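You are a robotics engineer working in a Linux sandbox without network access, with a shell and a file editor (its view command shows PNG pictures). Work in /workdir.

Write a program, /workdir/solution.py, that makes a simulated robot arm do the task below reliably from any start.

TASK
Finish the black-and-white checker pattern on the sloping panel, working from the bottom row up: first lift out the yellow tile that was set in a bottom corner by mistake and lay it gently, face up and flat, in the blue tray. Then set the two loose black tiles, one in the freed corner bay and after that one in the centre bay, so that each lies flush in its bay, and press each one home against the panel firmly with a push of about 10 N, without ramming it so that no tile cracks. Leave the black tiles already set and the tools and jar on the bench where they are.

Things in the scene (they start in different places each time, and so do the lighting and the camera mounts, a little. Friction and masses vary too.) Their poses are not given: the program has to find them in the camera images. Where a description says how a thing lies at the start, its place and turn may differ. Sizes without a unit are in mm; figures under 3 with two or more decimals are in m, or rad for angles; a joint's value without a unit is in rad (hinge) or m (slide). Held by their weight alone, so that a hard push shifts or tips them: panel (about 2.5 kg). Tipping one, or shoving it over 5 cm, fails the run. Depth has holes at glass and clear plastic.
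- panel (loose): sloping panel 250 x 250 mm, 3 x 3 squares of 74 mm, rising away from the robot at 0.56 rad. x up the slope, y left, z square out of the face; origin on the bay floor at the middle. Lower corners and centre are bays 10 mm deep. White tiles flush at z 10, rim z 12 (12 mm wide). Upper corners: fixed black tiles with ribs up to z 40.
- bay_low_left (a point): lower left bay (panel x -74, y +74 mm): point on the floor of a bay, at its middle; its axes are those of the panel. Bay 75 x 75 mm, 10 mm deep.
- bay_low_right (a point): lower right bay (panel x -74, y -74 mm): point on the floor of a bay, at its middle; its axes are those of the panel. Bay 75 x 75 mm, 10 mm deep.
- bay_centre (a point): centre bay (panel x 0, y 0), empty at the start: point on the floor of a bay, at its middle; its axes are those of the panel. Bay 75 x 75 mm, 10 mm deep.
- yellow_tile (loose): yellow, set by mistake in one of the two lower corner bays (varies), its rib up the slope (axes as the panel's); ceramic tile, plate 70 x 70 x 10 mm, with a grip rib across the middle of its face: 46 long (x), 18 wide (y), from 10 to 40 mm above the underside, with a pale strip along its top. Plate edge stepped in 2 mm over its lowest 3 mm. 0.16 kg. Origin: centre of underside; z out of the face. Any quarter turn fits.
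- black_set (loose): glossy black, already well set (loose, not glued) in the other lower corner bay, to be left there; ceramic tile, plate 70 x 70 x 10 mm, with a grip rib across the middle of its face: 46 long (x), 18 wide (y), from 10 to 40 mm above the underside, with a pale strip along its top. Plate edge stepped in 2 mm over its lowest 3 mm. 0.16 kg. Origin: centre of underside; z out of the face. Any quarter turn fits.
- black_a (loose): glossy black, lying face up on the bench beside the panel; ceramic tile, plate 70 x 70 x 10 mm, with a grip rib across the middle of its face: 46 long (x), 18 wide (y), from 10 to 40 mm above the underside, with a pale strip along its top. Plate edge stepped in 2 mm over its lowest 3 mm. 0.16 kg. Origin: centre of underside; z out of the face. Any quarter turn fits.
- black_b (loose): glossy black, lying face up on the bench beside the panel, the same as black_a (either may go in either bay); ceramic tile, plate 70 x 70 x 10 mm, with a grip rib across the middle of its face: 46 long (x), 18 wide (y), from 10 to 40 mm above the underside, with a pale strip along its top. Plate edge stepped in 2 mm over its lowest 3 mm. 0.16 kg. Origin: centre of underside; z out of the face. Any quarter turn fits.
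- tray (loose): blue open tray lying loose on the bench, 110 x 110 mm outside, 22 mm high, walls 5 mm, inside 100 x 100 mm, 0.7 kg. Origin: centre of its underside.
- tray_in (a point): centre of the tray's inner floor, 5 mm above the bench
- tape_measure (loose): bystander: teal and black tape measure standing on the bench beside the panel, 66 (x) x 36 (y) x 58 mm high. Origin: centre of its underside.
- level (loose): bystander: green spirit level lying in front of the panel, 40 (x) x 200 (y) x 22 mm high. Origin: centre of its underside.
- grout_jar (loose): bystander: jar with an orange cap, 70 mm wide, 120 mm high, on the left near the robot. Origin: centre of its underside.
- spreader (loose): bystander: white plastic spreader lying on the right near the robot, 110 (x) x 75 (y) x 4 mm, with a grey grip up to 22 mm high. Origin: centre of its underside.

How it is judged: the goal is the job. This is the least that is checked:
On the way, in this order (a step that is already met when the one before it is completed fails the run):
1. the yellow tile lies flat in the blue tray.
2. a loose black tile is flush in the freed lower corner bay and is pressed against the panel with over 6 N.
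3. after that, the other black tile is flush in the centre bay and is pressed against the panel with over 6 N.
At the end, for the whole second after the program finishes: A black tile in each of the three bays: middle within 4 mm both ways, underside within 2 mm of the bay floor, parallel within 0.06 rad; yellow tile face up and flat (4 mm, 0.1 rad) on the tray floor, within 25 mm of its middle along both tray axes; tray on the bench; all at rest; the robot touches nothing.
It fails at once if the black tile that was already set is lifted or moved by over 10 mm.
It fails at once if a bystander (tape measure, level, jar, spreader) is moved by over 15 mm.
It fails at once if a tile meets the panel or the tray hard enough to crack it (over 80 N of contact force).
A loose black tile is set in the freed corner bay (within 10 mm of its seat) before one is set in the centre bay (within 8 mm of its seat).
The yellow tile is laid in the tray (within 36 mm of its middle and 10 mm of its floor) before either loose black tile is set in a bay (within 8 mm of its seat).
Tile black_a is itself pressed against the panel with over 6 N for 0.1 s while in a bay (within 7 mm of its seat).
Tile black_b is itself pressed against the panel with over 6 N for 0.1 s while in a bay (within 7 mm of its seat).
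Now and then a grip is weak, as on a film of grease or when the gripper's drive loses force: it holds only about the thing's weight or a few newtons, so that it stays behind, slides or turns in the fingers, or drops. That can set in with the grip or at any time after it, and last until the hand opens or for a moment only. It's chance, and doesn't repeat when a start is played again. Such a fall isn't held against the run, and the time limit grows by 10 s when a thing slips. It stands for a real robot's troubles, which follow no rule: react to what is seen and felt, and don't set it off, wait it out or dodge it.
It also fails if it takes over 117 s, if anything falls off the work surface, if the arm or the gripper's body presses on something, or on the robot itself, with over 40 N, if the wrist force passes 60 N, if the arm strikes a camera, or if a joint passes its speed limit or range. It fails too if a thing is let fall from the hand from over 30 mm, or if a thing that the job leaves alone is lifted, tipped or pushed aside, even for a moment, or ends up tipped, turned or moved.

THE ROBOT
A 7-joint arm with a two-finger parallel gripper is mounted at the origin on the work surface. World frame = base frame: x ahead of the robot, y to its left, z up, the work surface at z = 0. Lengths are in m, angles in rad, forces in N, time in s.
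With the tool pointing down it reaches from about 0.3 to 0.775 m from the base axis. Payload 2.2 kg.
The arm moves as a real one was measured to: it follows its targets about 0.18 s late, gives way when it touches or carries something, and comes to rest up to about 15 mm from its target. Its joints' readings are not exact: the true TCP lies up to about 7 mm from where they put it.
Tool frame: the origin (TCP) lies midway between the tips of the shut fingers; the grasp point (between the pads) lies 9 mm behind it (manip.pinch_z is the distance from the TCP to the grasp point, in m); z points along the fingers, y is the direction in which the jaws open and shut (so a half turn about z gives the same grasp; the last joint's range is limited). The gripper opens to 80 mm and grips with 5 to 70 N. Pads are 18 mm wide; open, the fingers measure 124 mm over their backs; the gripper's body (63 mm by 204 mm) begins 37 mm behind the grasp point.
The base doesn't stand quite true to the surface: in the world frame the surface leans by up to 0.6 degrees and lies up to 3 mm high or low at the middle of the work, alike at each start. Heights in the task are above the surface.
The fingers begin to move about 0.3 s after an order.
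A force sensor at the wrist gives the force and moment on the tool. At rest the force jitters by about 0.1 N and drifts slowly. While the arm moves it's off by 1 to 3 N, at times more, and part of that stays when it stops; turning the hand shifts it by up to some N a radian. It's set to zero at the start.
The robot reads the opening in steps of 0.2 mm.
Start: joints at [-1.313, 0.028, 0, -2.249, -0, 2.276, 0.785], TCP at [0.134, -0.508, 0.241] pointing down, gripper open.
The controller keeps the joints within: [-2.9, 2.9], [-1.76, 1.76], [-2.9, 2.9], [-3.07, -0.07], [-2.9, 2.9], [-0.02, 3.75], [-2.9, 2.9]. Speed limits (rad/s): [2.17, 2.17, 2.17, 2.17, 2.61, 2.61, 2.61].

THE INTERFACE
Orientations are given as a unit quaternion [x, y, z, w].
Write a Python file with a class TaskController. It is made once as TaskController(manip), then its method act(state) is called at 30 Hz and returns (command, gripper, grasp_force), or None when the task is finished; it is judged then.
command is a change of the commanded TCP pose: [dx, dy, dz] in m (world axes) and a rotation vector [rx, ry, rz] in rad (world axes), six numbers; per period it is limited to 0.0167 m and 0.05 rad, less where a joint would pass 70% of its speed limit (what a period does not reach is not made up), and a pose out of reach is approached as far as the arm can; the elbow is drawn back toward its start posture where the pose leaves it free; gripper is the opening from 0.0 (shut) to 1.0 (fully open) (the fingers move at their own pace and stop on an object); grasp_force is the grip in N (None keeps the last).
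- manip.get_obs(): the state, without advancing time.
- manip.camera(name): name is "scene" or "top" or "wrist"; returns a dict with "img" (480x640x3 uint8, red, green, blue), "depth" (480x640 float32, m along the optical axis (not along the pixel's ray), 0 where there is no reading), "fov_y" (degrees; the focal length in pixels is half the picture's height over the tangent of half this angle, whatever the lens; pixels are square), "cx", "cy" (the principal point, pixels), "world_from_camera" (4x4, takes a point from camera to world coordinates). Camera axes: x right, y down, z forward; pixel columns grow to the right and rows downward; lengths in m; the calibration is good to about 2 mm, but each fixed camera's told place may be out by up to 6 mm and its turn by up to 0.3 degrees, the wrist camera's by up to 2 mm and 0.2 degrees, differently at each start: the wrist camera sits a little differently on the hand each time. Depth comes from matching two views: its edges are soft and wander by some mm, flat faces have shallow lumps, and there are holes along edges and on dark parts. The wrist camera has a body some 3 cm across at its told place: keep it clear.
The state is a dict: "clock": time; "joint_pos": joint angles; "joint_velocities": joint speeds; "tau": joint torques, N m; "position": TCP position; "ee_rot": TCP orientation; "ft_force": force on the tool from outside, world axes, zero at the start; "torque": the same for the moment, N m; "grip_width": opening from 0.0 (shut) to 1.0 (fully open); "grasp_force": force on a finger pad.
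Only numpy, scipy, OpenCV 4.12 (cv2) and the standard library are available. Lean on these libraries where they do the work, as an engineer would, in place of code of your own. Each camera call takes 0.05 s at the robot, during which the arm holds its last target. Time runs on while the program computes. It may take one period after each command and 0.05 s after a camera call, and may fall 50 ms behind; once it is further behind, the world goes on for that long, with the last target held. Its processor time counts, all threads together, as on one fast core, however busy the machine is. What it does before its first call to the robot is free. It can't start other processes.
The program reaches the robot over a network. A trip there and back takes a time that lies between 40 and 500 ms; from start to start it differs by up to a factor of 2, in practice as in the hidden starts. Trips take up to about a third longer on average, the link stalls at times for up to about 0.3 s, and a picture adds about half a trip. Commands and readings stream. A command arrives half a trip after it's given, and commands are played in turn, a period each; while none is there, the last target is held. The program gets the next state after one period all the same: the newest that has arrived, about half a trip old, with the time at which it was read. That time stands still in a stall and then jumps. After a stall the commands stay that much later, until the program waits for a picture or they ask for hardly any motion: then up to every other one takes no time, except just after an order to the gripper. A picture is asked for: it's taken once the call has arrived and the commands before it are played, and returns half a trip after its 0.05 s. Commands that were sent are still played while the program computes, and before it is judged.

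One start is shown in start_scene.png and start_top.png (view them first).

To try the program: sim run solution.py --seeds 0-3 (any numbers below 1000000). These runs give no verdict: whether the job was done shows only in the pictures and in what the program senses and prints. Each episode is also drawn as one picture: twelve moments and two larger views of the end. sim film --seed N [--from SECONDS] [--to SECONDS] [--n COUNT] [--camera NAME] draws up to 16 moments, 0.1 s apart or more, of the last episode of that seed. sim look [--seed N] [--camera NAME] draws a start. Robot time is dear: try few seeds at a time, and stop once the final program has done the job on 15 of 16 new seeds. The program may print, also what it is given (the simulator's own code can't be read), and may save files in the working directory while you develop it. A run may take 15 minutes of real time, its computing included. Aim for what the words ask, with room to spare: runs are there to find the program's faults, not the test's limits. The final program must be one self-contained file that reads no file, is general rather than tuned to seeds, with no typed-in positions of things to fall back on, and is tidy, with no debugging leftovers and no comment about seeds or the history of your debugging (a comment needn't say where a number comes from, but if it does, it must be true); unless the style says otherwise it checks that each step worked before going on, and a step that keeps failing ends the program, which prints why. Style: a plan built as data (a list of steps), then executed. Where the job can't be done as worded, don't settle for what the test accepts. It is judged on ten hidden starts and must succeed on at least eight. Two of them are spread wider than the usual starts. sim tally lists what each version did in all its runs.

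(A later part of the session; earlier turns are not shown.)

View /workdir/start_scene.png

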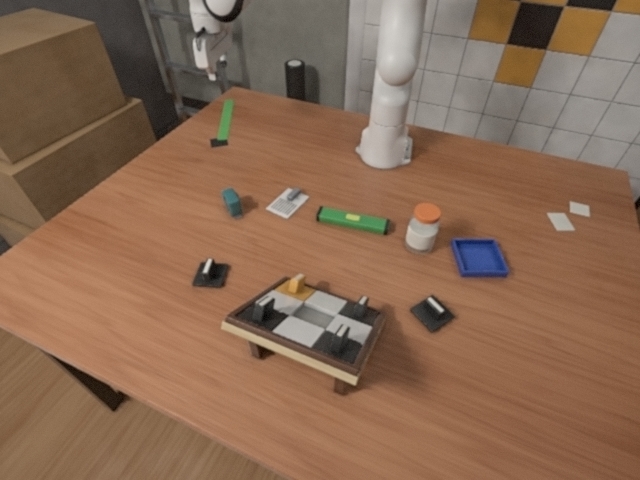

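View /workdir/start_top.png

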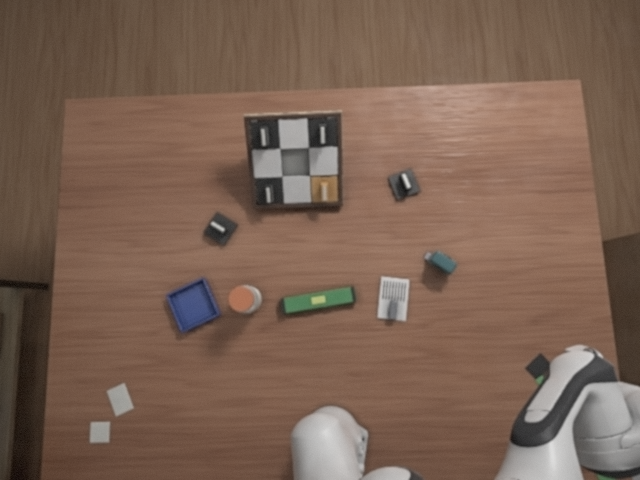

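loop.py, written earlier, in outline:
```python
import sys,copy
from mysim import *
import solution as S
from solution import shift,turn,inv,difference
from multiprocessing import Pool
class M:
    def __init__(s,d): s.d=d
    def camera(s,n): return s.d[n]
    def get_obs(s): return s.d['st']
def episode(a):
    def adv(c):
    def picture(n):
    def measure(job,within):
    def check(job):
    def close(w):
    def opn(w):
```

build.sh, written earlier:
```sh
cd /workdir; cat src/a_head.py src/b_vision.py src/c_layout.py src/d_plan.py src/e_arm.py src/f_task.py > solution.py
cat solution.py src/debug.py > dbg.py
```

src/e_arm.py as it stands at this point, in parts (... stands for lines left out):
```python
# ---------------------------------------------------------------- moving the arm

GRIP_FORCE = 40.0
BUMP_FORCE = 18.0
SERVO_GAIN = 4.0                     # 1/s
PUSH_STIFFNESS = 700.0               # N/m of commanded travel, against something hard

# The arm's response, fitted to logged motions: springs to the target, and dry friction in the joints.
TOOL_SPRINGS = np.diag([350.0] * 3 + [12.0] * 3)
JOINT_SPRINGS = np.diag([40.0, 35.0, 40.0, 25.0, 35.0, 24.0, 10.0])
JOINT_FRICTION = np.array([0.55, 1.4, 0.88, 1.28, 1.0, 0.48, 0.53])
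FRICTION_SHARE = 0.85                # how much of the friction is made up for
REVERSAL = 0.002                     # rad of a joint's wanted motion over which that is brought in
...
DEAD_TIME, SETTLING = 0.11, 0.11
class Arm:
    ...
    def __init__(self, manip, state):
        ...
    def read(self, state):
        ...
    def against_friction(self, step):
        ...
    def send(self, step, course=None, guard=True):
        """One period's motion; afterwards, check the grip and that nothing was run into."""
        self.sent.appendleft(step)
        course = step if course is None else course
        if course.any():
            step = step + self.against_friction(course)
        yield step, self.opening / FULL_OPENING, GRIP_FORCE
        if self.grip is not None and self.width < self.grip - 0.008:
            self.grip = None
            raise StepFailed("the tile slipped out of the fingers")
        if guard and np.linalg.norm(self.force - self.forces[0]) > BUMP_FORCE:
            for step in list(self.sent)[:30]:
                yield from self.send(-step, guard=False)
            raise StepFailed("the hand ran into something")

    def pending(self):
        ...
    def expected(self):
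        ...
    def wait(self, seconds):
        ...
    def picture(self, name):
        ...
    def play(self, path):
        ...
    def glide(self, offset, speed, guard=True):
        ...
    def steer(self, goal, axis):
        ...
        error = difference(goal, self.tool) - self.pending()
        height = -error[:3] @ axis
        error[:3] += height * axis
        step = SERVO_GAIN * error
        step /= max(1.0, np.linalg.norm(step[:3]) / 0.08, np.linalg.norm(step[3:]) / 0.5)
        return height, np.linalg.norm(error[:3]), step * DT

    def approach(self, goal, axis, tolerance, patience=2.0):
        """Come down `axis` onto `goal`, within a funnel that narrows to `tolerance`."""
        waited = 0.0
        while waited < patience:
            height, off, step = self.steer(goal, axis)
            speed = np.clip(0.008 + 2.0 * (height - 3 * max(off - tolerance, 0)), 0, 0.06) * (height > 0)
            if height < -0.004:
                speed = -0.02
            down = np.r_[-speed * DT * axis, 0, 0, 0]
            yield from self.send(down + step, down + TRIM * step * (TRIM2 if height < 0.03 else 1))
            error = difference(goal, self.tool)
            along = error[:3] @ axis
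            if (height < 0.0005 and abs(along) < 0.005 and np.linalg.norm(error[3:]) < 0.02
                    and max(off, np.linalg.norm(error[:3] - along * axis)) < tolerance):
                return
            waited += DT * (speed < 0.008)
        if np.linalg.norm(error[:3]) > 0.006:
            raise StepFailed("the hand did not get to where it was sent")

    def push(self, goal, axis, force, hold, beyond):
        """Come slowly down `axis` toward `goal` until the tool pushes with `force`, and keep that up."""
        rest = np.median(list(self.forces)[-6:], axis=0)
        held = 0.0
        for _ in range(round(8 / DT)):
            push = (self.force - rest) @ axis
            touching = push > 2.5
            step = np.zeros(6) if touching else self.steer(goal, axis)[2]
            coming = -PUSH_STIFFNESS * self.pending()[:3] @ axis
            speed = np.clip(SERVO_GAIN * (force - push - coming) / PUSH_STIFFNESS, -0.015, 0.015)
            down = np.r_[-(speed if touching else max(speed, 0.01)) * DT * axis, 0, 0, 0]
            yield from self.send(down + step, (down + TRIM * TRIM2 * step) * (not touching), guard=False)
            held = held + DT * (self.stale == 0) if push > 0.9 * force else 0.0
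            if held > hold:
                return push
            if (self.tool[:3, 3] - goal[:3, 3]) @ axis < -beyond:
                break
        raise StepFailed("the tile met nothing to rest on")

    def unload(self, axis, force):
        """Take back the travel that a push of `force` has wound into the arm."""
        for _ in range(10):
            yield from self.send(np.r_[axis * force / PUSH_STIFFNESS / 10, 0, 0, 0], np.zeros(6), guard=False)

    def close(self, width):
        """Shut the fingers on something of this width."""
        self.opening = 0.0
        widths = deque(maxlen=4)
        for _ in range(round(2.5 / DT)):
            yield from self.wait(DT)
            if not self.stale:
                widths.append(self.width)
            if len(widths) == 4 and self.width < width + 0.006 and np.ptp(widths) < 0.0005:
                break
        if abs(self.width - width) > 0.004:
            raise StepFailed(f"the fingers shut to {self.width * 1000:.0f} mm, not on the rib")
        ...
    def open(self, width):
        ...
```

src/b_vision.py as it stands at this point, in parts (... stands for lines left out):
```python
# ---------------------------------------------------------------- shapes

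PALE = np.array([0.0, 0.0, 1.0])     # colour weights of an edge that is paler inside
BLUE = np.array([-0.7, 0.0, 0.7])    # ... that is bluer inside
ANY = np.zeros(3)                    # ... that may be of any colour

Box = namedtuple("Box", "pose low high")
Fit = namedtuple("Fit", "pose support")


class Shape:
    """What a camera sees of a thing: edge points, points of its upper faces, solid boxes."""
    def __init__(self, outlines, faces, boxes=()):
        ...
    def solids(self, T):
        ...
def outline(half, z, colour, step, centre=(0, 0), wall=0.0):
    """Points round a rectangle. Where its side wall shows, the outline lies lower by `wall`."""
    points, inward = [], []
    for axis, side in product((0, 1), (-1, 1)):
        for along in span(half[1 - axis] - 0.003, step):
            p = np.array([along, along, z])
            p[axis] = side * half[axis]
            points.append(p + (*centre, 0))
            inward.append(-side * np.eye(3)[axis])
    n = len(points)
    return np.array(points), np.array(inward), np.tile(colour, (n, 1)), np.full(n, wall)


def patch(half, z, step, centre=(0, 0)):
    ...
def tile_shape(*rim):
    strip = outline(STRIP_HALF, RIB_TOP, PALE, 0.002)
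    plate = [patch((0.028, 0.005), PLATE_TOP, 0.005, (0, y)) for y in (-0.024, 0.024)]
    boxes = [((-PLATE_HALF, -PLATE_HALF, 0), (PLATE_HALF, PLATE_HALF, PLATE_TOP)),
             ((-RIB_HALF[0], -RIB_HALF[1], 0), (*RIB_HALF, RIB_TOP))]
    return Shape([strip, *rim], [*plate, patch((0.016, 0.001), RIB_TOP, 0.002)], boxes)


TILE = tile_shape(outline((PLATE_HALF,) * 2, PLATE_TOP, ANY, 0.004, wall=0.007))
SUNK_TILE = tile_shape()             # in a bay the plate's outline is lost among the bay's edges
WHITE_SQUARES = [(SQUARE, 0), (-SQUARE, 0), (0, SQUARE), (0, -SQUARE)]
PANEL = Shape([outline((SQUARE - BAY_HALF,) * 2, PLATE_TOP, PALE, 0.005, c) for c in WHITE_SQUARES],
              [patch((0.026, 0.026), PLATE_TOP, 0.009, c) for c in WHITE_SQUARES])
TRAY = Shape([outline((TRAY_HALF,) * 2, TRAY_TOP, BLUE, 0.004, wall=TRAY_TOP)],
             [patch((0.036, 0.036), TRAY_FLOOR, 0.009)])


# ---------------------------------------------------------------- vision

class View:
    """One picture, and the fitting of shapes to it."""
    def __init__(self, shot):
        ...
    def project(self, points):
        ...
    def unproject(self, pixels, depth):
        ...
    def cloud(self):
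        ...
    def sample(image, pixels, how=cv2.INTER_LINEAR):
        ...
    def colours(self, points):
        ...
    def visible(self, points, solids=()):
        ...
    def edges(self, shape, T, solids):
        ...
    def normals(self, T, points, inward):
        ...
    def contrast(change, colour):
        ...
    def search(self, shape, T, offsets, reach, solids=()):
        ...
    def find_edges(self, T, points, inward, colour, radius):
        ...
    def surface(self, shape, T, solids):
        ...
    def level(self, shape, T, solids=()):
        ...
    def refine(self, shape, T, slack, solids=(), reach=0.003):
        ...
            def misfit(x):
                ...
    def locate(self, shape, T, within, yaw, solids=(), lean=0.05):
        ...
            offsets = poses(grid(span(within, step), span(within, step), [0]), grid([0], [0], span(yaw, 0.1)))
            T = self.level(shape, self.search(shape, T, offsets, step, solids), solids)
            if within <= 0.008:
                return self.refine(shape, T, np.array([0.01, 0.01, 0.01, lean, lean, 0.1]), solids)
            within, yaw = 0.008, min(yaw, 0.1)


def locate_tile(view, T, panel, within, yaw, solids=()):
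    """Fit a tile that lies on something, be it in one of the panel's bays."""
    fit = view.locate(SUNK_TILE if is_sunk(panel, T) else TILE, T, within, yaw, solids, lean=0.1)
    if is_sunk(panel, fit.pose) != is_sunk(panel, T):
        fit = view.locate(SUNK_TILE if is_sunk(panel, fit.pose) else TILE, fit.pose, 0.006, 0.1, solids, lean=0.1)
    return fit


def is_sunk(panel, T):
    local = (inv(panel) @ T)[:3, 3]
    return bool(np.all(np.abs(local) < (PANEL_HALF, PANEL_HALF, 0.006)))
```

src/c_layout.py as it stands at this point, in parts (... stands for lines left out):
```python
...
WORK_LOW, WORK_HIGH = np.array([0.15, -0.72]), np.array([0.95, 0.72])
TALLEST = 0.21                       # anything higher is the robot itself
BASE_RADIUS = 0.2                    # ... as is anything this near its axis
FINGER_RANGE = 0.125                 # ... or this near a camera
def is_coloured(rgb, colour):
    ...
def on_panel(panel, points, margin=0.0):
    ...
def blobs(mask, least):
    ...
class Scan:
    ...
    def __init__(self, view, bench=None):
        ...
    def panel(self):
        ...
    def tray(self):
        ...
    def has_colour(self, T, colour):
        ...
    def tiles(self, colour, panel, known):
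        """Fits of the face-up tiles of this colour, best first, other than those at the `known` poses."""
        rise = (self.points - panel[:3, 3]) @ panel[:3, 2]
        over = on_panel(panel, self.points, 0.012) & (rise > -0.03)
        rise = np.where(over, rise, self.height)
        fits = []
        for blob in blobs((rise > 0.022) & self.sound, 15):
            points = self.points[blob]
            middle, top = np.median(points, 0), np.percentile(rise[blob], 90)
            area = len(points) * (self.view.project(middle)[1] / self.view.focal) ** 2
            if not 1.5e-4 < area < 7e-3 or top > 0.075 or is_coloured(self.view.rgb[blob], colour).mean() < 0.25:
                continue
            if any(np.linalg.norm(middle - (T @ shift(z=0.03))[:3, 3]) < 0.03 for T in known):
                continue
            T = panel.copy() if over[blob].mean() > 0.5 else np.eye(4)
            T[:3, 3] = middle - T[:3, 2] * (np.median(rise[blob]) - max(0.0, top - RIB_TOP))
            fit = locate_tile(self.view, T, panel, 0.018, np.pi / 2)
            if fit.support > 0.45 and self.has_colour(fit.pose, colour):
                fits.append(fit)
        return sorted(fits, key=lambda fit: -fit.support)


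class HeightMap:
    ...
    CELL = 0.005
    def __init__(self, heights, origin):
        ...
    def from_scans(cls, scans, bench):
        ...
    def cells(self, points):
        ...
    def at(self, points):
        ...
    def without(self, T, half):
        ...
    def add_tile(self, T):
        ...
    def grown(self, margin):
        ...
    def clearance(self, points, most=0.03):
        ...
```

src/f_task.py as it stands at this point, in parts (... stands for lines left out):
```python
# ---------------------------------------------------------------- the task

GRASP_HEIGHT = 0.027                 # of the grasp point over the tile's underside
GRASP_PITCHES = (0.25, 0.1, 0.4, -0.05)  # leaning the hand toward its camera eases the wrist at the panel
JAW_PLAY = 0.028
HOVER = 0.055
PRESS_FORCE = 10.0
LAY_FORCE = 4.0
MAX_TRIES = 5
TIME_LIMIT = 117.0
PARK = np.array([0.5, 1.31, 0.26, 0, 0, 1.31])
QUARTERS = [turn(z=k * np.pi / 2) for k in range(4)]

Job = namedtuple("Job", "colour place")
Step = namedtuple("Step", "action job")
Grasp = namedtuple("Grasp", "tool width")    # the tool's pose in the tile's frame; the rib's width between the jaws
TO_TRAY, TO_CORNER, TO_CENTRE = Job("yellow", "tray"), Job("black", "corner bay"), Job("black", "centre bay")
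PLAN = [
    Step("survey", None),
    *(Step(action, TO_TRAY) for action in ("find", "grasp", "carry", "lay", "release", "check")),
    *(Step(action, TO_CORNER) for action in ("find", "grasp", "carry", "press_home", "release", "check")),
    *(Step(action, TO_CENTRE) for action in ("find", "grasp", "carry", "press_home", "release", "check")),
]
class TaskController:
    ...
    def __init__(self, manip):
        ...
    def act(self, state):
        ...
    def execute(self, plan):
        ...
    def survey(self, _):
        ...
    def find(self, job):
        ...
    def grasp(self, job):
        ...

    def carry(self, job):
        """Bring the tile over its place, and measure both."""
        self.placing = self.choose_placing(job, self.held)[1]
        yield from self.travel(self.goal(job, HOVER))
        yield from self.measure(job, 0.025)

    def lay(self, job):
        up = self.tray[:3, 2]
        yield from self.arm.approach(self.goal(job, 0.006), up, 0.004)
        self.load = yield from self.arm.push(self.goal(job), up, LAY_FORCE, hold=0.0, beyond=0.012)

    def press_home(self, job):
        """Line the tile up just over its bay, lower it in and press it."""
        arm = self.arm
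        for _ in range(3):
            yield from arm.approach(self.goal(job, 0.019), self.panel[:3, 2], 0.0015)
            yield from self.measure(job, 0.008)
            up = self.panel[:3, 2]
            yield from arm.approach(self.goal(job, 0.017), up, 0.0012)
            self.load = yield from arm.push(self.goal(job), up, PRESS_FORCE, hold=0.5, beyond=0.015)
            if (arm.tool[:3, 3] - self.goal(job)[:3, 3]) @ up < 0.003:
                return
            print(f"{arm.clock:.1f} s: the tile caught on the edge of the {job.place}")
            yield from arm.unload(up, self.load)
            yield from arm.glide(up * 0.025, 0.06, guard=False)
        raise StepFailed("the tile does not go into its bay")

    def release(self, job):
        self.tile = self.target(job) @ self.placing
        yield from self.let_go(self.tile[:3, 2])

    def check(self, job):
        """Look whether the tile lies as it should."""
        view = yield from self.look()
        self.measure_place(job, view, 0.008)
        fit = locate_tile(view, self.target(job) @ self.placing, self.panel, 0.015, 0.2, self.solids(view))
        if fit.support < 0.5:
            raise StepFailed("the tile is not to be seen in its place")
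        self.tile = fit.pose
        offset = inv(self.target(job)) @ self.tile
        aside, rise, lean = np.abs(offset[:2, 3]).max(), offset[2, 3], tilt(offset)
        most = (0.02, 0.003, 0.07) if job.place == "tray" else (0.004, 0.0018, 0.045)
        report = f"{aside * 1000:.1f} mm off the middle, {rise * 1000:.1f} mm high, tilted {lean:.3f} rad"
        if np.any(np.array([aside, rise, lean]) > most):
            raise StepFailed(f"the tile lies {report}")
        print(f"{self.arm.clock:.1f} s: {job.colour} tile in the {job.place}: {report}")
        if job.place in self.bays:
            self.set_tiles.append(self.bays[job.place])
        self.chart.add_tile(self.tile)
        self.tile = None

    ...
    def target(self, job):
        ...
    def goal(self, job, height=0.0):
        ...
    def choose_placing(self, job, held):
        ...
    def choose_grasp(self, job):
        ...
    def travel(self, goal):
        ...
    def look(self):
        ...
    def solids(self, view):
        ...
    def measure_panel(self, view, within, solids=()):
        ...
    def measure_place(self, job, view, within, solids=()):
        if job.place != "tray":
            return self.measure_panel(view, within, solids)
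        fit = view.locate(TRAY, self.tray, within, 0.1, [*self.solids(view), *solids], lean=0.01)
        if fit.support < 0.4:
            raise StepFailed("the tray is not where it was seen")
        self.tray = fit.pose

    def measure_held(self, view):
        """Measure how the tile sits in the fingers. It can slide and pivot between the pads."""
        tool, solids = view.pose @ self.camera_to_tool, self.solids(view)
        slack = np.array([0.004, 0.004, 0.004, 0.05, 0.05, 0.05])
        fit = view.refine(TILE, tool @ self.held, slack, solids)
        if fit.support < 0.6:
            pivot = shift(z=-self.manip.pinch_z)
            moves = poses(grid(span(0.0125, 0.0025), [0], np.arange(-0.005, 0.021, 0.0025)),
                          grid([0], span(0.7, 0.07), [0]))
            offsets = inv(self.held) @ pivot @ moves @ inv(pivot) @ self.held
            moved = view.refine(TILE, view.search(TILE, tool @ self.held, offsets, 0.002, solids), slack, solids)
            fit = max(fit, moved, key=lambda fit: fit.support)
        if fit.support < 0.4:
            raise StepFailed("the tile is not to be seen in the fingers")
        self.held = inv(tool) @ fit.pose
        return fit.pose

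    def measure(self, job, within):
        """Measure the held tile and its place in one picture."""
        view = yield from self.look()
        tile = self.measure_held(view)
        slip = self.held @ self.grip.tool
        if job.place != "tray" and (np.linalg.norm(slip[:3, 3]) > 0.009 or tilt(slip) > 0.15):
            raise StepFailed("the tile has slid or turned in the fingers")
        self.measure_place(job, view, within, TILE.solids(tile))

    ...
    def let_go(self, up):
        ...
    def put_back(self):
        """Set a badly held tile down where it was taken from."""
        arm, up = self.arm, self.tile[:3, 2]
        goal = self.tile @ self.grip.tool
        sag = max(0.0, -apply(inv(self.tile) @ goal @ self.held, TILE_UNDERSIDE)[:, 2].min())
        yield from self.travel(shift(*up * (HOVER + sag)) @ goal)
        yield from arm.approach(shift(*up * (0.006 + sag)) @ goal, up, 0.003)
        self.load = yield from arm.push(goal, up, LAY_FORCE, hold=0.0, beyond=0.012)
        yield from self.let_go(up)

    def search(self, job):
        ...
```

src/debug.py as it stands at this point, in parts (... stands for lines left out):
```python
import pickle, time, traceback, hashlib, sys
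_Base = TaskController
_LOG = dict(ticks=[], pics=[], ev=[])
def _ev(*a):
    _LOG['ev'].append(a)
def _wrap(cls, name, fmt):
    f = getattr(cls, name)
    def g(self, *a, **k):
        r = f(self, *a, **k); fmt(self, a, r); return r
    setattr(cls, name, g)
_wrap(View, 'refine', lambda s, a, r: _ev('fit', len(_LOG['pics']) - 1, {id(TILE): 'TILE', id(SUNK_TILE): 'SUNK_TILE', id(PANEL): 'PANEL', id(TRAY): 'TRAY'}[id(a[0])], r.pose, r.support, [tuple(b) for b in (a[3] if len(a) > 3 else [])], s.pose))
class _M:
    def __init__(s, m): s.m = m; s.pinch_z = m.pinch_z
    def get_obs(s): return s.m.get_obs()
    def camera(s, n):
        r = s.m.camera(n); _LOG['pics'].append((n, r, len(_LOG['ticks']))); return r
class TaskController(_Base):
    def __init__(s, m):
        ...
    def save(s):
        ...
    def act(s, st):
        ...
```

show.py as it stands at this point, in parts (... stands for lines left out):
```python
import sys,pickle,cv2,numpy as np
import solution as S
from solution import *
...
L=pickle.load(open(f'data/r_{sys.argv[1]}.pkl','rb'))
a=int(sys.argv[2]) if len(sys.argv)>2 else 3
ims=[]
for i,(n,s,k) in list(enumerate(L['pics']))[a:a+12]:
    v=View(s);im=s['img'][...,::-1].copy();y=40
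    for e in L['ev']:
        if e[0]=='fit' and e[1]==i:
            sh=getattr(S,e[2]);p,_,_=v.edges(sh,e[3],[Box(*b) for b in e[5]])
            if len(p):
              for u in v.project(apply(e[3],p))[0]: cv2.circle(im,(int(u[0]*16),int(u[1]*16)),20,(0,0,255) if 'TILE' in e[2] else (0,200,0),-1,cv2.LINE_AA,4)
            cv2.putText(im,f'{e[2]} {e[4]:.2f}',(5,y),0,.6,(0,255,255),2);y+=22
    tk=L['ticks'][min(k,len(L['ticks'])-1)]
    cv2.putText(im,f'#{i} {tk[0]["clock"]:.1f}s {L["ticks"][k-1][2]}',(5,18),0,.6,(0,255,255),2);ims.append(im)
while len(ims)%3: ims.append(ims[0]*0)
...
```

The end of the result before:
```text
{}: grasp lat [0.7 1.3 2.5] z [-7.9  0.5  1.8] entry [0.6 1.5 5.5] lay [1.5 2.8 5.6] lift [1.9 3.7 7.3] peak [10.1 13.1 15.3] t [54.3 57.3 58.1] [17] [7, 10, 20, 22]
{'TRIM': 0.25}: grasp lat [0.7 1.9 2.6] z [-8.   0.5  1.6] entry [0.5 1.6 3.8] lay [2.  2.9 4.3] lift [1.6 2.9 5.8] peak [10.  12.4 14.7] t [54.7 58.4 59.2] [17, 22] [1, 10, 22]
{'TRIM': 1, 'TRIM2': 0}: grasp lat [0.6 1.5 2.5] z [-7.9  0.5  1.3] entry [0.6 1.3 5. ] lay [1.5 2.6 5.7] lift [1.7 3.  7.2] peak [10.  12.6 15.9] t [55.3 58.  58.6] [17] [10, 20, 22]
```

```bash
cd /workdir; OMP_NUM_THREADS=1 python -c "
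from loop import *
print(episode((22,dict(TRACE=1))))" | sed 's/np.float64//g' > t22.txt & OMP_NUM_THREADS=1 python -c "
from loop import *
print(episode((17,dict(TRACE=1))))" | sed 's/np.float64//g' > t17.txt; wait; grep -v "lay\|'push'" t17.txt | grep grasp | cut -c1-140; tail -1 t22.txt;  grep press t22.txt | cut -c1-140
```

```text
3.73 ['grasp', 'approach'] [-0.7  2.7 70.3] [ 0.6 -0.6  1.  -0.6  0.5  1.  -0.1] [ 1.   1.  -1.  -0.9 -1.   0.9  0.8] 0
3.87 ['grasp', 'approach'] [-0.6  2.7 70.3] [-1.  1.  1.  1. -1.  1.  1.] [ 1.   1.  -1.  -0.9 -1.   0.8  0.9] 0
4.00 ['grasp', 'approach'] [-0.5  2.6 70.4] [-1.  1.  1.  1. -1.  1.  1.] [ 1.   1.  -1.  -0.9 -1.   0.8  0.9] 3
4.13 ['grasp', 'approach'] [-0.4  2.6 70.4] [-1.  1.  1.  1. -1.  1.  1.] [ 1.   1.  -1.  -0.9 -1.   0.8  1. ] 7
4.27 ['grasp', 'approach'] [-1.   2.2 68.7] [-1.  1.  1.  1. -1.  1.  1.] [ 1.  1. -1.  1. -1.  1.  1.] 7
4.40 ['grasp', 'approach'] [-0.7  2.9 61.2] [-1.   1.   0.9  1.  -1.   1.   1. ] [ 1.  1. -1.  1. -1.  1.  1.] 7
4.53 ['grasp', 'approach'] [-0.7  3.  51.1] [-1.   1.  -0.7  1.  -1.   1.   1. ] [ 1.  1. -1.  1. -1.  1.  1.] 7
4.67 ['grasp', 'approach'] [-0.7  2.3 41.2] [ 0.1  1.  -1.   1.  -1.   1.   1. ] [ 1.  1. -1.  1. -1.  1.  1.] 7
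4.80 ['grasp', 'approach'] [-0.9  1.8 33.1] [ 1.  1. -1.  1. -1.  1.  1.] [ 1.  1. -1.  1. -1.  1.  1.] 7
4.93 ['grasp', 'approach'] [-1.   1.4 28.9] [ 1.  1. -1.  1. -1.  1.  1.] [ 1.   1.  -1.   1.  -0.8  1.   0.8] 7
5.07 ['grasp', 'approach'] [-0.2  1.4 26. ] [ 1.  1. -1.  1. -1.  1.  1.] [ 1.  1. -1.  1. -1.  1.  1.] 7
5.20 ['grasp', 'approach'] [ 0.5  0.5 20.6] [ 1.  1. -1.  1. -1.  1.  1.] [ 1.   1.  -1.   1.  -1.   1.   0.9] 7
5.33 ['grasp', 'approach'] [ 0.7 -1.6 13.8] [ 1.  1. -1.  1. -1.  1.  1.] [ 1.  1. -1.  1. -1.  1.  1.] 7
5.47 ['grasp', 'approach'] [ 0.2 -1.9  7.9] [ 1.  1. -1.  1. -1.  1.  1.] [ 1.  1. -1.  1. -1.  1.  1.] 7
5.60 ['grasp', 'approach'] [ 0.  -1.6  3.4] [ 1.  1. -1.  1. -1.  1.  1.] [ 1.   1.  -1.   1.  -0.9  1.   0.9] 7
5.73 ['grasp', 'approach'] [ 0.2 -1.9  0. ] [ 1.  1. -1.  1. -1.  1.  1.] [ 1.   1.  -1.   1.  -0.9  1.   1. ] 7
22.00 ['grasp', 'approach'] [-0.4  3.3 52.8] [ 1.   0.2 -0.2  0.1 -1.   0.2  0.2] [ 1.  -1.  -1.  -1.   0.6  0.1 -1. ] 0
22.13 ['grasp', 'approach'] [-0.6  3.2 52.8] [ 1.  1. -1.  1. -1.  1.  1.] [ 1.  -0.3 -1.  -0.7  0.8  0.7 -0.6] 0
22.27 ['grasp', 'approach'] [-1.   1.5 51.6] [ 1.  1. -1.  1. -1.  1.  1.] [ 1.   1.  -1.   0.8  0.9  1.   1. ] 0
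22.40 ['grasp', 'approach'] [-1.4 -0.3 44.2] [ 1.  1. -1.  1. -1.  1.  1.] [ 1.   1.  -1.   1.   0.9  1.   1. ] 0
22.53 ['grasp', 'approach'] [-2.2 -1.  34.1] [ 1.  1. -1.  1. -1.  1.  1.] [ 1.  1. -1.  1.  1.  1.  1.] 0
22.67 ['grasp', 'approach'] [-2.3 -1.2 24.8] [ 1.  1. -1.  1. -1.  1.  1.] [ 1.  1. -1.  1.  1.  1.  1.] 0
22.80 ['grasp', 'approach'] [-2.1 -0.9 17.3] [ 1.  1. -1.  1. -1.  1.  1.] [ 1.  1. -1.  1.  1.  1.  1.] 0
22.93 ['grasp', 'approach'] [-1.7 -0.6 12. ] [ 1.  1. -1.  1. -1.  1.  1.] [ 1.   1.  -1.   1.   1.   1.   0.9] 0
23.07 ['grasp', 'approach'] [-0.9 -0.4  8.6] [ 1.  1. -1.  1. -1.  1.  1.] [ 1.   1.  -1.   1.   1.   1.   0.9] 0
23.20 ['grasp', 'approach'] [-0.3 -0.3  6.5] [ 1.  1. -1.  1. -1.  1.  1.] [ 1.   1.  -1.   1.   1.   1.   0.8] 0
23.33 ['grasp', 'approach'] [ 0.1 -0.4  5. ] [ 1.  1. -1.  1. -1.  1.  1.] [ 1.   1.  -1.   1.   1.   1.   0.7] 0
23.47 ['grasp', 'approach'] [ 0.3 -0.3  3.7] [ 1.  1. -1.  1. -1.  1.  1.] [ 1.   1.  -1.   1.   1.   1.   0.6] 0
40.67 ['grasp', 'approach'] [ 1.8 -1.5 52.8] [-1.   1.  -0.7  1.  -0.6 -0.6 -1. ] [-1.   0.6  1.   1.  -1.  -1.   0.3] 0
40.80 ['grasp', 'approach'] [ 1.7 -1.8 52.5] [-1.   1.   0.6  1.   0.9  1.  -1. ] [-1.   0.5  1.   1.  -1.  -1.   0.4] 0
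40.93 ['grasp', 'approach'] [ 1.7 -1.3 51.8] [-1.  1.  1.  1.  1.  1. -1.] [-1.   1.   1.   0.7 -0.4  0.2  0.6] 0
41.07 ['grasp', 'approach'] [ 1.6  0.4 47.9] [-1.  1.  1.  1.  1.  1. -1.] [-1.   1.   1.   0.8  0.1  1.   1. ] 0
41.20 ['grasp', 'approach'] [ 1.1  1.3 40.5] [-1.  1.  1.  1.  1.  1. -1.] [-1.   1.   1.   0.9  0.   1.   1. ] 0
41.33 ['grasp', 'approach'] [ 0.4  2.1 31.5] [-1.  1.  1.  1.  1.  1. -1.] [-1.   1.   1.   1.  -0.1  1.   1. ] 0
41.47 ['grasp', 'approach'] [ 0.   2.5 23.1] [-1.  1.  1.  1.  1.  1. -1.] [-1.   1.   1.   1.  -0.3  1.   1. ] 0
41.60 ['grasp', 'approach'] [-0.1  2.2 16.4] [-1.   1.   1.   1.   1.   1.  -0.9] [-1.   1.   1.   1.  -0.5  1.   1. ] 0
41.73 ['grasp', 'approach'] [ 0.   1.8 11.7] [-1.   1.   1.   1.   1.   1.  -0.9] [-1.   1.   1.   1.  -0.7  1.   1. ] 0
41.87 ['grasp', 'approach'] [0.3 1.4 8.5] [-1.   1.   1.   1.   1.   1.  -0.9] [-1.   1.   1.   1.  -0.8  1.   1. ] 0
42.00 ['grasp', 'approach'] [0.5 1.1 6.4] [-1.   1.   1.   1.   1.   1.  -0.9] [-1.  1.  1.  1. -1.  1.  1.] 0
42.13 ['grasp', 'approach'] [0.6 0.7 4.8] [-1.   1.   1.   1.   1.   1.  -0.8] [-1.  1.  1.  1. -1.  1.  1.] 0
42.27 ['grasp', 'approach'] [0.5 0.4 3.5] [-1.   1.   1.   1.   1.   1.  -0.8] [-1.  1.  1.  1. -1.  1.  1.] 0
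{'grasp': [array([ 0.7628,  1.7335, -0.7154]), array([ 0.2662, -0.7018, -0.535 ]), array([0.1097, 0.2154, 0.6428])], 'entry': [(4.825128254544069), (0.3349579998063908)], 'peak': [(13.975644221925434), (10.344410969435643)], 'lay': [(2.485363619908137)], 'lift': [(2.564892795842093), (0.537761377580919), (0.3299390756009059)], 't': [57.06666666666599]}
29.47 ['press_home', 'approach'] [ 7.2  4.3 52.3] [ 1.   1.  -1.   0.6 -1.   1.   1. ] [ 1.   1.  -1.  -0.8 -0.3  1.   0.5] 0
29.60 ['press_home', 'approach'] [ 7.3  4.6 51.7] [ 1.  1. -1.  1. -1.  1.  1.] [-1.  1.  1. -1.  1.  1. -1.] 0
29.73 ['press_home', 'approach'] [ 5.1  5.3 46.1] [ 1.  1. -1.  1. -1.  1.  1.] [-1.  1.  1.  1.  1.  1. -1.] 0
29.87 ['press_home', 'approach'] [ 1.8  3.7 37.2] [ 1.  1. -1.  1. -1.  1.  1.] [-1.   1.   0.5  1.   1.   1.  -1. ] 0
30.00 ['press_home', 'approach'] [-0.5  2.7 28.2] [ 1.  1. -1.  1. -1.  1.  1.] [-1.   1.  -0.9  1.   1.   1.  -1. ] 0
30.13 ['press_home', 'approach'] [-1.7  2.7 20.2] [ 1.  1. -1.  1. -1.  1.  1.] [ 1.  1. -1.  1.  1.  1. -1.] 0
30.27 ['press_home', 'approach'] [-1.9  1.3 13.5] [ 1.  1. -1.  1. -1.  1.  1.] [ 1.  1. -1.  1.  1.  1. -1.] 0
30.40 ['press_home', 'approach'] [-1.5  0.4  8.3] [ 1.  1. -1.  1. -1.  1.  1.] [ 1.  1. -1.  1.  1.  1. -1.] 0
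30.53 ['press_home', 'approach'] [-0.9  0.3  4.6] [ 1.  1. -1.  1. -1.  1.  1.] [ 1.  1. -1.  1.  1.  1. -1.] 0
30.67 ['press_home', 'approach'] [-0.4  0.3  2.1] [ 1.  1. -1.  1. -1.  1.  1.] [ 1.  1. -1.  1.  1.  1. -1.] 0
31.87 ['press_home', 'approach'] [ 3.7  0.  -1.2] [ 1.  1. -1.  1. -1.  1.  1.] [ 1.   1.  -0.1 -0.   1.   1.  -1. ] 0
32.00 ['press_home', 'approach'] [ 4.1 -0.2 -1.5] [ 1.  1. -1.  1. -1.  1.  1.] [ 1.   1.   0.  -0.2  1.   1.  -1. ] 0
32.13 ['press_home', 'approach'] [ 4.3 -0.2 -2. ] [ 1.  1. -1.  1. -1.  1.  1.] [ 1.   1.   0.  -0.5  1.   1.  -1. ] 0
32.27 ['press_home', 'approach'] [ 4.2 -0.  -2.7] [ 1.  1. -1.  1. -1.  1.  1.] [ 1.   1.   0.2 -0.7  1.   1.  -1. ] 0
32.40 ['press_home', 'approach'] [ 4.   0.  -3.4] [ 1.  1. -1.  1. -1.  1.  1.] [ 1.   1.   0.4 -0.8  1.   1.  -1. ] 0
32.53 ['press_home', 'approach'] [ 3.9 -0.1 -4. ] [ 1.  1. -1.  1. -1.  1.  1.] [ 1.   1.   0.6 -1.   1.   1.  -1. ] 0
32.67 ['press_home', 'approach'] [ 3.8 -0.4 -4.4] [ 1.  1. -1.  1. -1.  1.  1.] [ 1.   1.   0.9 -1.   1.   1.  -1. ] 0
32.80 ['press_home', 'approach'] [ 3.2 -0.7 -4.6] [ 1.   0.6 -1.   0.6 -1.   0.6  1. ] [ 1.  1.  1. -1.  1.  1. -1.] 0
32.93 ['press_home', 'approach'] [ 2.4 -0.9 -4.6] [ 1.   0.6 -1.   0.6 -1.   0.6  1. ] [ 1.   0.4 -0.2 -1.   1.   1.  -1. ] 0
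33.07 ['press_home', 'approach'] [ 0.5 -0.2 -4.4] [ 1.   0.6 -1.   0.6 -1.   0.6  1. ] [ 1.   0.4  0.2 -1.   1.   1.  -1. ] 0
33.20 ['press_home', 'push'] [-0.6  0.4 12.7] [ 0.7  0.6 -0.8  0.6 -1.   0.5  1. ] [ 1.   0.4  0.5 -1.   1.   1.  -1. ] 0
33.33 ['press_home', 'push'] [-1.2  0.1 12.8] [-0.4  1.   0.3  1.  -0.8  1.   1. ] [ 1.  -0.3  0.6 -1.   1.   1.  -1. ] 0
33.47 ['press_home', 'push'] [-1.4  0.  12.8] [-1.   1.   1.   1.  -0.6  1.   1. ] [-0.6  1.   1.  -0.7  1.   1.  -1. ] 0
33.60 ['press_home', 'push'] [-1.1  1.7 12.7] [-1.   1.   1.   1.  -0.5  1.   1. ] [-1.   1.   1.  -0.4  1.   1.  -1. ] 0
33.73 ['press_home', 'push'] [-1.7  2.8 12. ] [-1.   1.   1.   1.  -0.4  1.   1. ] [-1.   1.   1.  -0.1  1.   1.  -1. ] 0
33.87 ['press_home', 'push'] [-2.4  2.6 10.9] [-1.   1.   1.   1.  -0.3  1.   1. ] [-1.   1.   1.   0.2  1.   1.  -1. ] 0
34.00 ['press_home', 'push'] [-3.3  2.2  9.6] [-1.   1.   1.   1.  -0.2  1.   1. ] [-1.   1.   1.   0.5  1.   1.  -1. ] 0
34.13 ['press_home', 'push'] [-4.1  1.2  8.5] [-1.   1.   1.   1.  -0.2  1.   1. ] [-1.   1.   1.   0.8  1.   1.  -1. ] 0
34.27 ['press_home', 'push'] [-4.8  0.2  7.4] [-1.   1.   1.   1.  -0.2  1.   1. ] [-1.  1.  1.  1.  1.  1. -1.] 0
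34.40 ['press_home', 'push'] [-4.7 -0.5  6.1] [-1.   1.   1.   1.  -0.2  1.   1. ] [-1.  1.  1.  1.  1.  1. -1.] 0
34.53 ['press_home', 'push'] [-3.9 -0.7  4.4] [-1.   1.   1.   1.  -0.2  1.   1. ] [-1.   1.   1.   1.   1.   0.9 -1. ] 0
34.67 ['press_home', 'push'] [-2.9 -0.6  2.4] [-1.   1.   1.   1.  -0.2  1.   1. ] [-0.9  1.   1.   1.   1.   0.8 -1. ] 0
34.80 ['press_home', 'push'] [-1.9 -0.4  0.4] [-1.   1.   1.   1.  -0.3  1.   1. ] [-1.   1.   1.   1.   1.   0.8 -1. ] 0
34.93 ['press_home', 'push'] [-1.   0.3 -0.2] [-1.   1.   1.   1.  -0.3  1.   1. ] [-0.8  0.2  1.   1.   1.   1.  -1. ] 0
35.07 ['press_home', 'push'] [-0.5  0.9 -0.2] [-1.   1.   1.   1.  -0.3  1.   1. ] [-1.   0.4  1.   1.   1.   1.  -1. ] 0
35.20 ['press_home', 'push'] [ 0.2  1.3 -0.3] [-1.   1.   1.   1.  -0.3  1.   1. ] [-1.   0.4  1.   1.   1.   1.  -1. ] 0
35.33 ['press_home', 'push'] [ 0.6  1.5 -0.3] [-1.   1.   1.   1.  -0.3  1.   1. ] [-1.   0.2  1.   0.9  1.   1.  -1. ] 0
35.47 ['press_home', 'push'] [ 0.7  1.6 -0.3] [-1.   1.   1.   1.  -0.3  1.   1. ] [-1.   0.1  1.   0.9  1.   1.  -1. ] 0
35.60 ['press_home', 'push'] [ 0.8  1.8 -0.3] [-1.   1.   1.   1.  -0.3  1.   1. ] [-1.  -0.1  1.   0.8  1.   1.  -1. ] 0
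35.73 ['press_home', 'push'] [ 1.   1.9 -0.3] [-1.   1.   1.   1.  -0.3  1.   1. ] [-0.9 -0.2  1.   0.7  1.   1.  -1. ] 0
48.40 ['press_home', 'approach'] [ 1.6 -4.  35.2] [-1.  -0.6 -0.5 -0.6  1.   1.  -1. ] [-1.  -1.   1.  -1.  -0.5  1.   0. ] 0
48.53 ['press_home', 'approach'] [ 1.6 -4.  35.2] [-1.  1.  1.  1.  1.  1. -1.] [-1.  -1.   1.  -1.  -0.7  1.   0.1] 0
48.67 ['press_home', 'approach'] [ 2.2 -3.3 35.2] [-1.  1.  1.  1.  1.  1. -1.] [-0.5  1.   0.1 -0.3 -1.   1.   1. ] 0
48.80 ['press_home', 'approach'] [ 1.9 -2.1 32.9] [-1.  1.  1.  1.  1.  1. -1.] [ 0.1  1.   1.   1.  -1.   1.   1. ] 0
48.93 ['press_home', 'approach'] [ 0.1 -0.7 26.7] [-1.  1.  1.  1.  1.  1. -1.] [-0.5  1.   1.   1.  -1.   1.   1. ] 0
49.07 ['press_home', 'approach'] [-1.2  0.9 19.7] [-1.  1.  1.  1.  1.  1. -1.] [-1.   1.   1.   1.  -0.9  1.   1. ] 0
49.20 ['press_home', 'approach'] [-1.8  2.  13.6] [-1.  1.  1.  1.  1.  1. -1.] [-1.   1.   1.   1.  -0.9  1.   1. ] 0
49.33 ['press_home', 'approach'] [-1.9  2.1  8.8] [-1.  1.  1.  1.  1.  1. -1.] [-1.   1.   1.   1.  -0.9  1.   1. ] 0
49.47 ['press_home', 'approach'] [-1.5  1.8  5.1] [-1.  1.  1.  1.  1.  1. -1.] [-1.   1.   1.   1.  -0.9  1.   1. ] 0
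49.60 ['press_home', 'approach'] [-0.8  1.2  2.5] [-1.  1.  1.  1.  1.  1. -1.] [-1.   1.   1.   1.  -0.9  1.   1. ] 0
49.73 ['press_home', 'approach'] [-0.3  0.5  0.9] [-1.  1.  1.  1.  1.  1. -1.] [-1.  1.  1.  1. -1.  1.  1.] 3
50.93 ['press_home', 'approach'] [ 0.9 -0.1  1.5] [-1.  1.  1.  1.  1.  1. -1.] [-1.   1.   1.   0.9 -1.   1.   1. ] 0
51.07 ['press_home', 'push'] [ 0.9 -0.  18.5] [-1.  1.  1.  1.  1.  1. -1.] [-1.   1.   1.   0.9 -1.   1.   1. ] 0
51.20 ['press_home', 'push'] [ 0.8  0.1 18.1] [-1.  1.  1.  1.  1.  1. -1.] [-1.  1.  1.  1. -1.  1.  1.] 0
51.33 ['press_home', 'push'] [ 0.3 -0.  17.1] [-1.  1.  1.  1.  1.  1. -1.] [-1.  1.  1.  1. -1.  1.  1.] 0
51.47 ['press_home', 'push'] [ 0.  -0.1 15.4] [-1.  1.  1.  1.  1.  1. -1.] [-1.  1.  1.  1. -1.  1.  1.] 0
51.60 ['press_home', 'push'] [-0.2 -0.1 13.4] [-1.  1.  1.  1.  1.  1. -1.] [-1.  1.  1.  1. -1.  1.  1.] 0
51.73 ['press_home', 'push'] [-0.3 -0.1 11.3] [-1.  1.  1.  1.  1.  1. -1.] [-1.  1.  1.  1. -1.  1.  1.] 0
51.87 ['press_home', 'push'] [-0.3 -0.1  9.2] [-1.  1.  1.  1.  1.  1. -1.] [-1.  1.  1.  1. -1.  1.  1.] 0
52.00 ['press_home', 'push'] [-0.2  0.   7.2] [-1.  1.  1.  1.  1.  1. -1.] [-1.  1.  1.  1. -1.  1.  1.] 0
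52.13 ['press_home', 'push'] [-0.1  0.1  5.2] [-1.  1.  1.  1.  1.  1. -1.] [-1.  1.  1.  1. -1.  1.  1.] 0
52.27 ['press_home', 'push'] [-0.   0.1  3.2] [-1.  1.  1.  1.  1.  1. -1.] [-1.  1.  1.  1. -1.  1.  1.] 0
52.40 ['press_home', 'push'] [-0.   0.1  1.2] [-1.  1.  1.  1.  1.  1. -1.] [-1.  1.  1.  1. -1.  1.  1.] 0
52.53 ['press_home', 'push'] [ 0.3  0.  -0.2] [-1.  1.  1.  1.  1.  1. -1.] [-1.  -0.2  1.   1.  -1.   1.   1. ] 0
52.67 ['press_home', 'push'] [ 1.3 -0.  -0.1] [-1.  1.  1.  1.  1.  1. -1.] [-1.   0.7  1.   1.  -1.   1.   1. ] 0
52.80 ['press_home', 'push'] [ 1.9 -0.  -0.1] [-1.  1.  1.  1.  1.  1. -1.] [-1.  1.  1.  1. -1.  1.  1.] 0
52.93 ['press_home', 'push'] [ 2.3 -0.1 -0.2] [-1.  1.  1.  1.  1.  1. -1.] [-1.   0.8  1.   1.  -1.   1.   1. ] 0
53.07 ['press_home', 'push'] [ 2.4 -0.1 -0.2] [-1.  1.  1.  1.  1.  1. -1.] [-1.  1.  1.  1. -1.  1.  1.] 0
53.20 ['press_home', 'push'] [ 2.7 -0.  -0.2] [-1.  1.  1.  1.  1.  1. -1.] [-1.  1.  1.  1. -1.  1.  1.] 0
53.33 ['press_home', 'push'] [ 3.1 -0.  -0.2] [-1.  1.  1.  1.  1.  1. -1.] [-1.  1.  1.  1. -1.  1.  1.] 0
53.47 ['press_home', 'push'] [ 3.5 -0.1 -0.2] [-1.  1.  1.  1.  1.  1. -1.] [-1.  1.  1.  1. -1.  1.  1.] 0
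53.60 ['press_home', 'push'] [ 3.7 -0.1 -0.2] [-1.  1.  1.  1.  1.  1. -1.] [-1.  1.  1.  1. -1.  1.  1.] 1
53.73 ['press_home', 'push'] [ 3.8 -0.1 -0.2] [-1.  1.  1.  1.  1.  1. -1.] [-1.  1.  1.  1. -1.  1.  1.] 4
53.87 ['press_home', 'push'] [ 3.8 -0.1 -0.2] [-1.  1.  1.  1.  1.  1. -1.] [-1.  1.  1.  1. -1.  1.  1.] 4
54.00 ['press_home', 'push'] [ 3.8 -0.1 -0.2] [-1.  1.  1.  1.  1.  1. -1.] [-1.   0.9  1.   1.  -1.   1.   1. ] 4
54.13 ['press_home', 'push'] [ 3.9 -0.1 -0.2] [-1.  1.  1.  1.  1.  1. -1.] [-1.   0.9  1.   1.  -1.   1.   1. ] 4
```

```bash
cd /workdir; python - <<'E'
def sub(f,*pairs):
    s=open('/workdir/src/'+f).read()
    for a,b in pairs:
        assert a in s,(f,a)
        s=s.replace(a,b)
    open('/workdir/src/'+f,'w').write(s)
s=open('/workdir/src/e_arm.py').read()
a=s.index('    def approach(');b=s.index('    def unload(')
s=s[:a]+'''    def approach(self, goal, axis, tolerance, patience=2.0):
        """Come down `axis` onto `goal`, within a funnel that narrows to `tolerance`.

        The fast part never goes further than the height at the outset, whatever the link's delay.
        """
        to_go = self.steer(goal, axis)[0]
        waited = 0.0
        while waited < patience:
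            height, off, trim = self.steer(goal, axis)
            room = min(height, to_go) - 3 * max(off - tolerance, 0)
            speed = np.clip(0.009 + 2.0 * room, 0.005, 0.055) if height > 0 else -0.02 * (height < -0.006)
            to_go -= speed * DT
            down = np.r_[-speed * DT * axis, 0, 0, 0]
            yield from self.send(down + trim, down + TRIM_SHARE * trim)
            error = difference(goal, self.tool)
            along = error[:3] @ axis
            if (height < 0.0005 and abs(along) < 0.006 and np.linalg.norm(error[3:]) < 0.02
                    and max(off, np.linalg.norm(error[:3] - along * axis)) < tolerance):
                return
            waited += DT * (speed < 0.008)
        if np.linalg.norm(error[:3]) > 0.008:
            raise StepFailed("the hand did not get to where it was sent")

    def push(self, goal, axis, force, hold=0.0, seat=np.inf):
        """Come slowly down `axis` onto `goal` and push there with `force` for the time `hold`.

        If it is stopped more than `seat` short, it only leans lightly while it steers on.
        Returns the last force, and whether the goal was reached.
        """
        rest = np.median(list(self.forces)[-6:], axis=0)
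        held = caught = 0.0
        for _ in range(round(9 / DT)):
            push = (self.force - rest) @ axis
            short = (self.tool[:3, 3] - goal[:3, 3]) @ axis
            touching, down_home = push > TOUCH_FORCE, short < seat
            held = held + DT * (self.stale == 0) if down_home and push > 0.9 * force else 0.0
            caught += DT * (touching and not down_home)
            if held > hold or caught > 2.0:
                return push, down_home
            if short < -0.016:
                break
            wanted = force if down_home else LIGHT_FORCE
            coming = -PUSH_STIFFNESS * self.pending()[:3] @ axis
            speed = np.clip(SERVO_GAIN * (wanted - push - coming) / PUSH_STIFFNESS, -0.015, 0.02)
            down = np.r_[-(speed if touching else 0.012) * DT * axis, 0, 0, 0]
            trim = self.steer(goal, axis)[2] * (not (touching and down_home))
            yield from self.send(down + trim, (down + TRIM_SHARE * trim) * (not touching), guard=False)
        raise StepFailed("the tile met nothing to rest on")

'''+s[b:]
s=s.replace("TRIM=0.0\nTRIM2=1.0\n","TRIM_SHARE = 0.2                     # the weight of feedback in that wanted motion\n")
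s=s.replace("BUMP_FORCE = 18.0\n","TOUCH_FORCE, LIGHT_FORCE, BUMP_FORCE = 2.5, 4.0, 18.0\n")
s=s.replace('''        """One period's motion; afterwards, check the grip and that nothing was run into."""''','''        """One period's motion; afterwards, check the grip and that nothing was run into.

        Friction is made up for along `course`, which is the step itself unless given.
        """''')
open('/workdir/src/e_arm.py','w').write(s)
sub('b_vision.py',
('''BLUE = np.array([-0.7, 0.0, 0.7])    # ... that is bluer inside
''','''BLUE = np.array([-0.7, 0.0, 0.7])    # ... that is bluer inside
DARK = np.array([-0.8, -0.2, 0.0])   # ... that is darker inside
'''),
("        for along in span(half[1 - axis] - 0.003, step):","        length = half[1 - axis]\n        for along in span(max(length - 0.003, 0.7 * length), min(step, length / 4)):"),
('''TILE = tile_shape(outline((PLATE_HALF,) * 2, PLATE_TOP, ANY, 0.004, wall=0.007))
SUNK_TILE = tile_shape()             # in a bay the plate's outline is lost among the bay's edges
''','''TILE = tile_shape()                  # without the plate's outline, which in a bay is lost among other edges
FREE_TILE = {"black": tile_shape(outline((PLATE_HALF,) * 2, PLATE_TOP, DARK, 0.004, wall=0.007)),
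             "yellow": tile_shape(*(outline((PLATE_HALF,) * 2, PLATE_TOP, ANY, 0.007, wall=w) for w in (0, 0.007)))}
'''),
("TRAY = Shape([outline((TRAY_HALF,) * 2, TRAY_TOP, BLUE, 0.004, wall=TRAY_TOP)],\n             [patch((0.036, 0.036), TRAY_FLOOR, 0.009)])","TRAY = Shape([outline((TRAY_HALF,) * 2, TRAY_TOP, BLUE, 0.006, wall=w) for w in (0, TRAY_TOP)],\n             [patch((0.036, 0.036), TRAY_FLOOR, 0.009)])"),
('''def locate_tile(view, T, panel, within, yaw, solids=()):''','''def locate_tile(view, colour, T, panel, within, yaw, solids=()):'''),
('''    fit = view.locate(SUNK_TILE if is_sunk(panel, T) else TILE, T, within, yaw, solids, lean=0.1)
    if is_sunk(panel, fit.pose) != is_sunk(panel, T):
        fit = view.locate(SUNK_TILE if is_sunk(panel, fit.pose) else TILE, fit.pose, 0.006, 0.1, solids, lean=0.1)
    return fit


def is_sunk(panel, T):
    local = (inv(panel) @ T)[:3, 3]
    return bool(np.all(np.abs(local) < (PANEL_HALF, PANEL_HALF, 0.006)))
''','''    def shape(T):
        sunk = np.all(np.abs((inv(panel) @ T)[:3, 3]) < (PANEL_HALF, PANEL_HALF, 0.006))
        return TILE if sunk else FREE_TILE[colour]

    fit = view.locate(shape(T), T, within, yaw, solids, lean=0.1)
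    if shape(fit.pose) is not shape(T):
        fit = view.locate(shape(fit.pose), fit.pose, 0.006, 0.1, solids, lean=0.1)
    return fit
'''))
sub('c_layout.py',("locate_tile(self.view, T,","locate_tile(self.view, colour, T,"))
s=open('/workdir/src/f_task.py').read()
a=s.index('    def lay(');b=s.index('    def release(')
s=s[:a]+'''    def lay(self, job):
        up = self.tray[:3, 2]
        yield from self.arm.approach(self.goal(job, 0.007), up, 0.004)
        self.load, _ = yield from self.arm.push(self.goal(job), up, LIGHT_FORCE)

    def press_home(self, job):
        """Line the tile up just over its bay, lower it in and press it."""
        arm = self.arm
        for _ in range(3):
            yield from arm.approach(self.goal(job, 0.022), self.panel[:3, 2], 0.002)
            before = self.goal(job)
            yield from self.measure(job, 0.008)
            print("DBG second look", (self.panel[:3, :3].T @ difference(self.goal(job), before).reshape(2, 3).T * 1e3).T.round(1).ravel())
            up = self.panel[:3, 2]
            yield from arm.approach(self.goal(job, 0.016), up, 0.0015)
            self.load, seated = yield from arm.push(self.goal(job), up, PRESS_FORCE, hold=0.5, seat=0.003)
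            if seated:
                print(f"{arm.clock:.1f} s: pressed with {self.load:.1f} N")
                return
            print(f"{arm.clock:.1f} s: the tile caught on the edge of the {job.place}")
            yield from arm.unload(up, self.load)
            yield from arm.glide(up * 0.035, 0.06, guard=False)
        raise StepFailed("the tile does not go into its bay")

'''+s[b:]
a=s.index('    def measure_held(');b=s.index('    def measure(')
s=s[:a]+'''    def measure_held(self, job, view):
        """Measure how the tile sits in the fingers. It can slide and pivot between the pads."""
        tool, solids = view.pose @ self.camera_to_tool, self.solids(view)
        shape, pads = FREE_TILE[job.colour], inv(self.held) @ shift(z=-self.manip.pinch_z)
        slack = np.array([0.004, 0.004, 0.004, 0.05, 0.05, 0.05])
        near = poses(grid(span(0.0045, 0.0015), span(0.0015, 0.0015), span(0.006, 0.0015)), np.zeros((1, 3)))
        far = poses(grid(span(0.0125, 0.0025), [0], np.arange(-0.005, 0.021, 0.0025)), grid([0], span(0.7, 0.07), [0]))
        fit = Fit(None, 0.0)
        for moves in near, far:
            if fit.support < 0.6:
                T = view.search(shape, tool @ self.held, pads @ moves @ inv(pads), 0.0015, solids)
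                fit = max(fit, view.refine(shape, T, slack, solids), key=lambda fit: fit.support)
        if fit.support < 0.4:
            raise StepFailed("the tile is not to be seen in the fingers")
        self.held = inv(tool) @ fit.pose
        return fit.pose

'''+s[b:]
open('/workdir/src/f_task.py','w').write(s)
sub('f_task.py',("self.measure_held(view)","self.measure_held(job, view)"),("locate_tile(view, ","locate_tile(view, job.colour, "),("LAY_FORCE = 4.0\n",""),
("self.load = yield from arm.push(goal, up, LAY_FORCE, hold=0.0, beyond=0.012)","self.load, _ = yield from arm.push(goal, up, LIGHT_FORCE)"),
("        self.measure_place(job, view, 0.008)\n","        self.measure_place(job, view, 0.008, TILE.solids(self.tile))\n"),
("job.colour, self.target(job) @ self.placing, self.panel","job.colour, self.tile, self.panel"))
sub('debug.py',("id(SUNK_TILE): 'SUNK_TILE'","id(FREE_TILE['black']): 'FREE_TILE[\"black\"]', id(FREE_TILE['yellow']): 'FREE_TILE[\"yellow\"]'"))
E
sed -i "s/sh=getattr(S,e\[2\])/sh=eval(e[2])/" show.py; sh build.sh; OMP_NUM_THREADS=1 python off.py data/start{0,1,2,3,4,5,6,7,8,9,10,11}.pkl | grep survey;  sim run dbg.py --seeds 0,3
```

```text
data/start0.pkl survey 1.16 [0.513 0.063] 0.074 [ 0.422 -0.409] [array([ 0.578, -0.384]), array([0.375, 0.423])]
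data/start1.pkl survey 0.77 [0.52  0.114] -0.074 [0.679 0.222] [array([ 0.548, -0.381]), array([0.534, 0.412])]
data/start2.pkl survey 0.79 [0.699 0.066] -0.074 [0.419 0.247] [array([ 0.555, -0.303]), array([ 0.572, -0.422])]
data/start3.pkl survey 0.66 [ 0.571 -0.027] -0.074 [0.495 0.264] [array([ 0.388, -0.324]), array([0.651, 0.218])]
data/start4.pkl survey 0.68 [ 0.707 -0.028] 0.074 [ 0.523 -0.366] [array([ 0.606, -0.249]), array([0.481, 0.288])]
data/start5.pkl survey 0.63 [0.499 0.125] -0.074 [0.599 0.401] [array([ 0.479, -0.329]), array([0.38 , 0.376])]
data/start6.pkl survey 0.76 [ 0.673 -0.026] -0.074 [0.535 0.226] [array([0.387, 0.292]), array([ 0.349, -0.371])]
data/start7.pkl survey 0.63 [0.611 0.114] 0.074 [0.544 0.356] [array([0.398, 0.227]), array([ 0.683, -0.209])]
data/start8.pkl survey 0.57 [ 0.589 -0.024] 0.074 [ 0.39  -0.414] [array([0.379, 0.338]), array([ 0.608, -0.301])]
data/start9.pkl survey 1.27 [ 0.645 -0.068] 0.074 [ 0.341 -0.353] [array([ 0.511, -0.364]), array([0.559, 0.353])]
data/start10.pkl survey 0.70 [ 0.549 -0.06 ] 0.074 [ 0.534 -0.402] [array([0.443, 0.433]), array([ 0.674, -0.217])]
data/start11.pkl survey 0.83 [ 0.679 -0.079] 0.074 [0.555 0.396] [array([ 0.515, -0.324]), array([0.337, 0.316])]
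seed 0: stopped at 17.06 s: the program stopped with an error, or used up its computing time (17.06 s, 2.46 s of it while the program computed)
  peaks (forces smoothed over 0.04 s; joint_speed as a share of its limit): {'wrist_N': 9.51, 'joint_speed': 0.47}
  printed:
    Traceback (most recent call last):
      File "/workdir/dbg.py", line 1223, in act
        if 'axis' in l: goal, axis = l['goal'], l['axis']
                                     ~^^^^^^^^
    KeyError: "local variable ''goal'' is not defined"
seed 3: stopped at 14.00 s: the program stopped with an error, or used up its computing time (14.0 s, 0.96 s of it while the program computed)
  peaks (forces smoothed over 0.04 s; joint_speed as a share of its limit): {'wrist_N': 4.61, 'joint_speed': 0.49}
  printed:
    Traceback (most recent call last):
      File "/workdir/dbg.py", line 1223, in act
        if 'axis' in l: goal, axis = l['goal'], l['axis']
                                     ~^^^^^^^^
    KeyError: "local variable ''goal'' is not defined"
seed 0 drawn, picture: /workdir/pics/film_16_0.png
seed 3 drawn, picture: /workdir/pics/film_16_3.png
2 run
```

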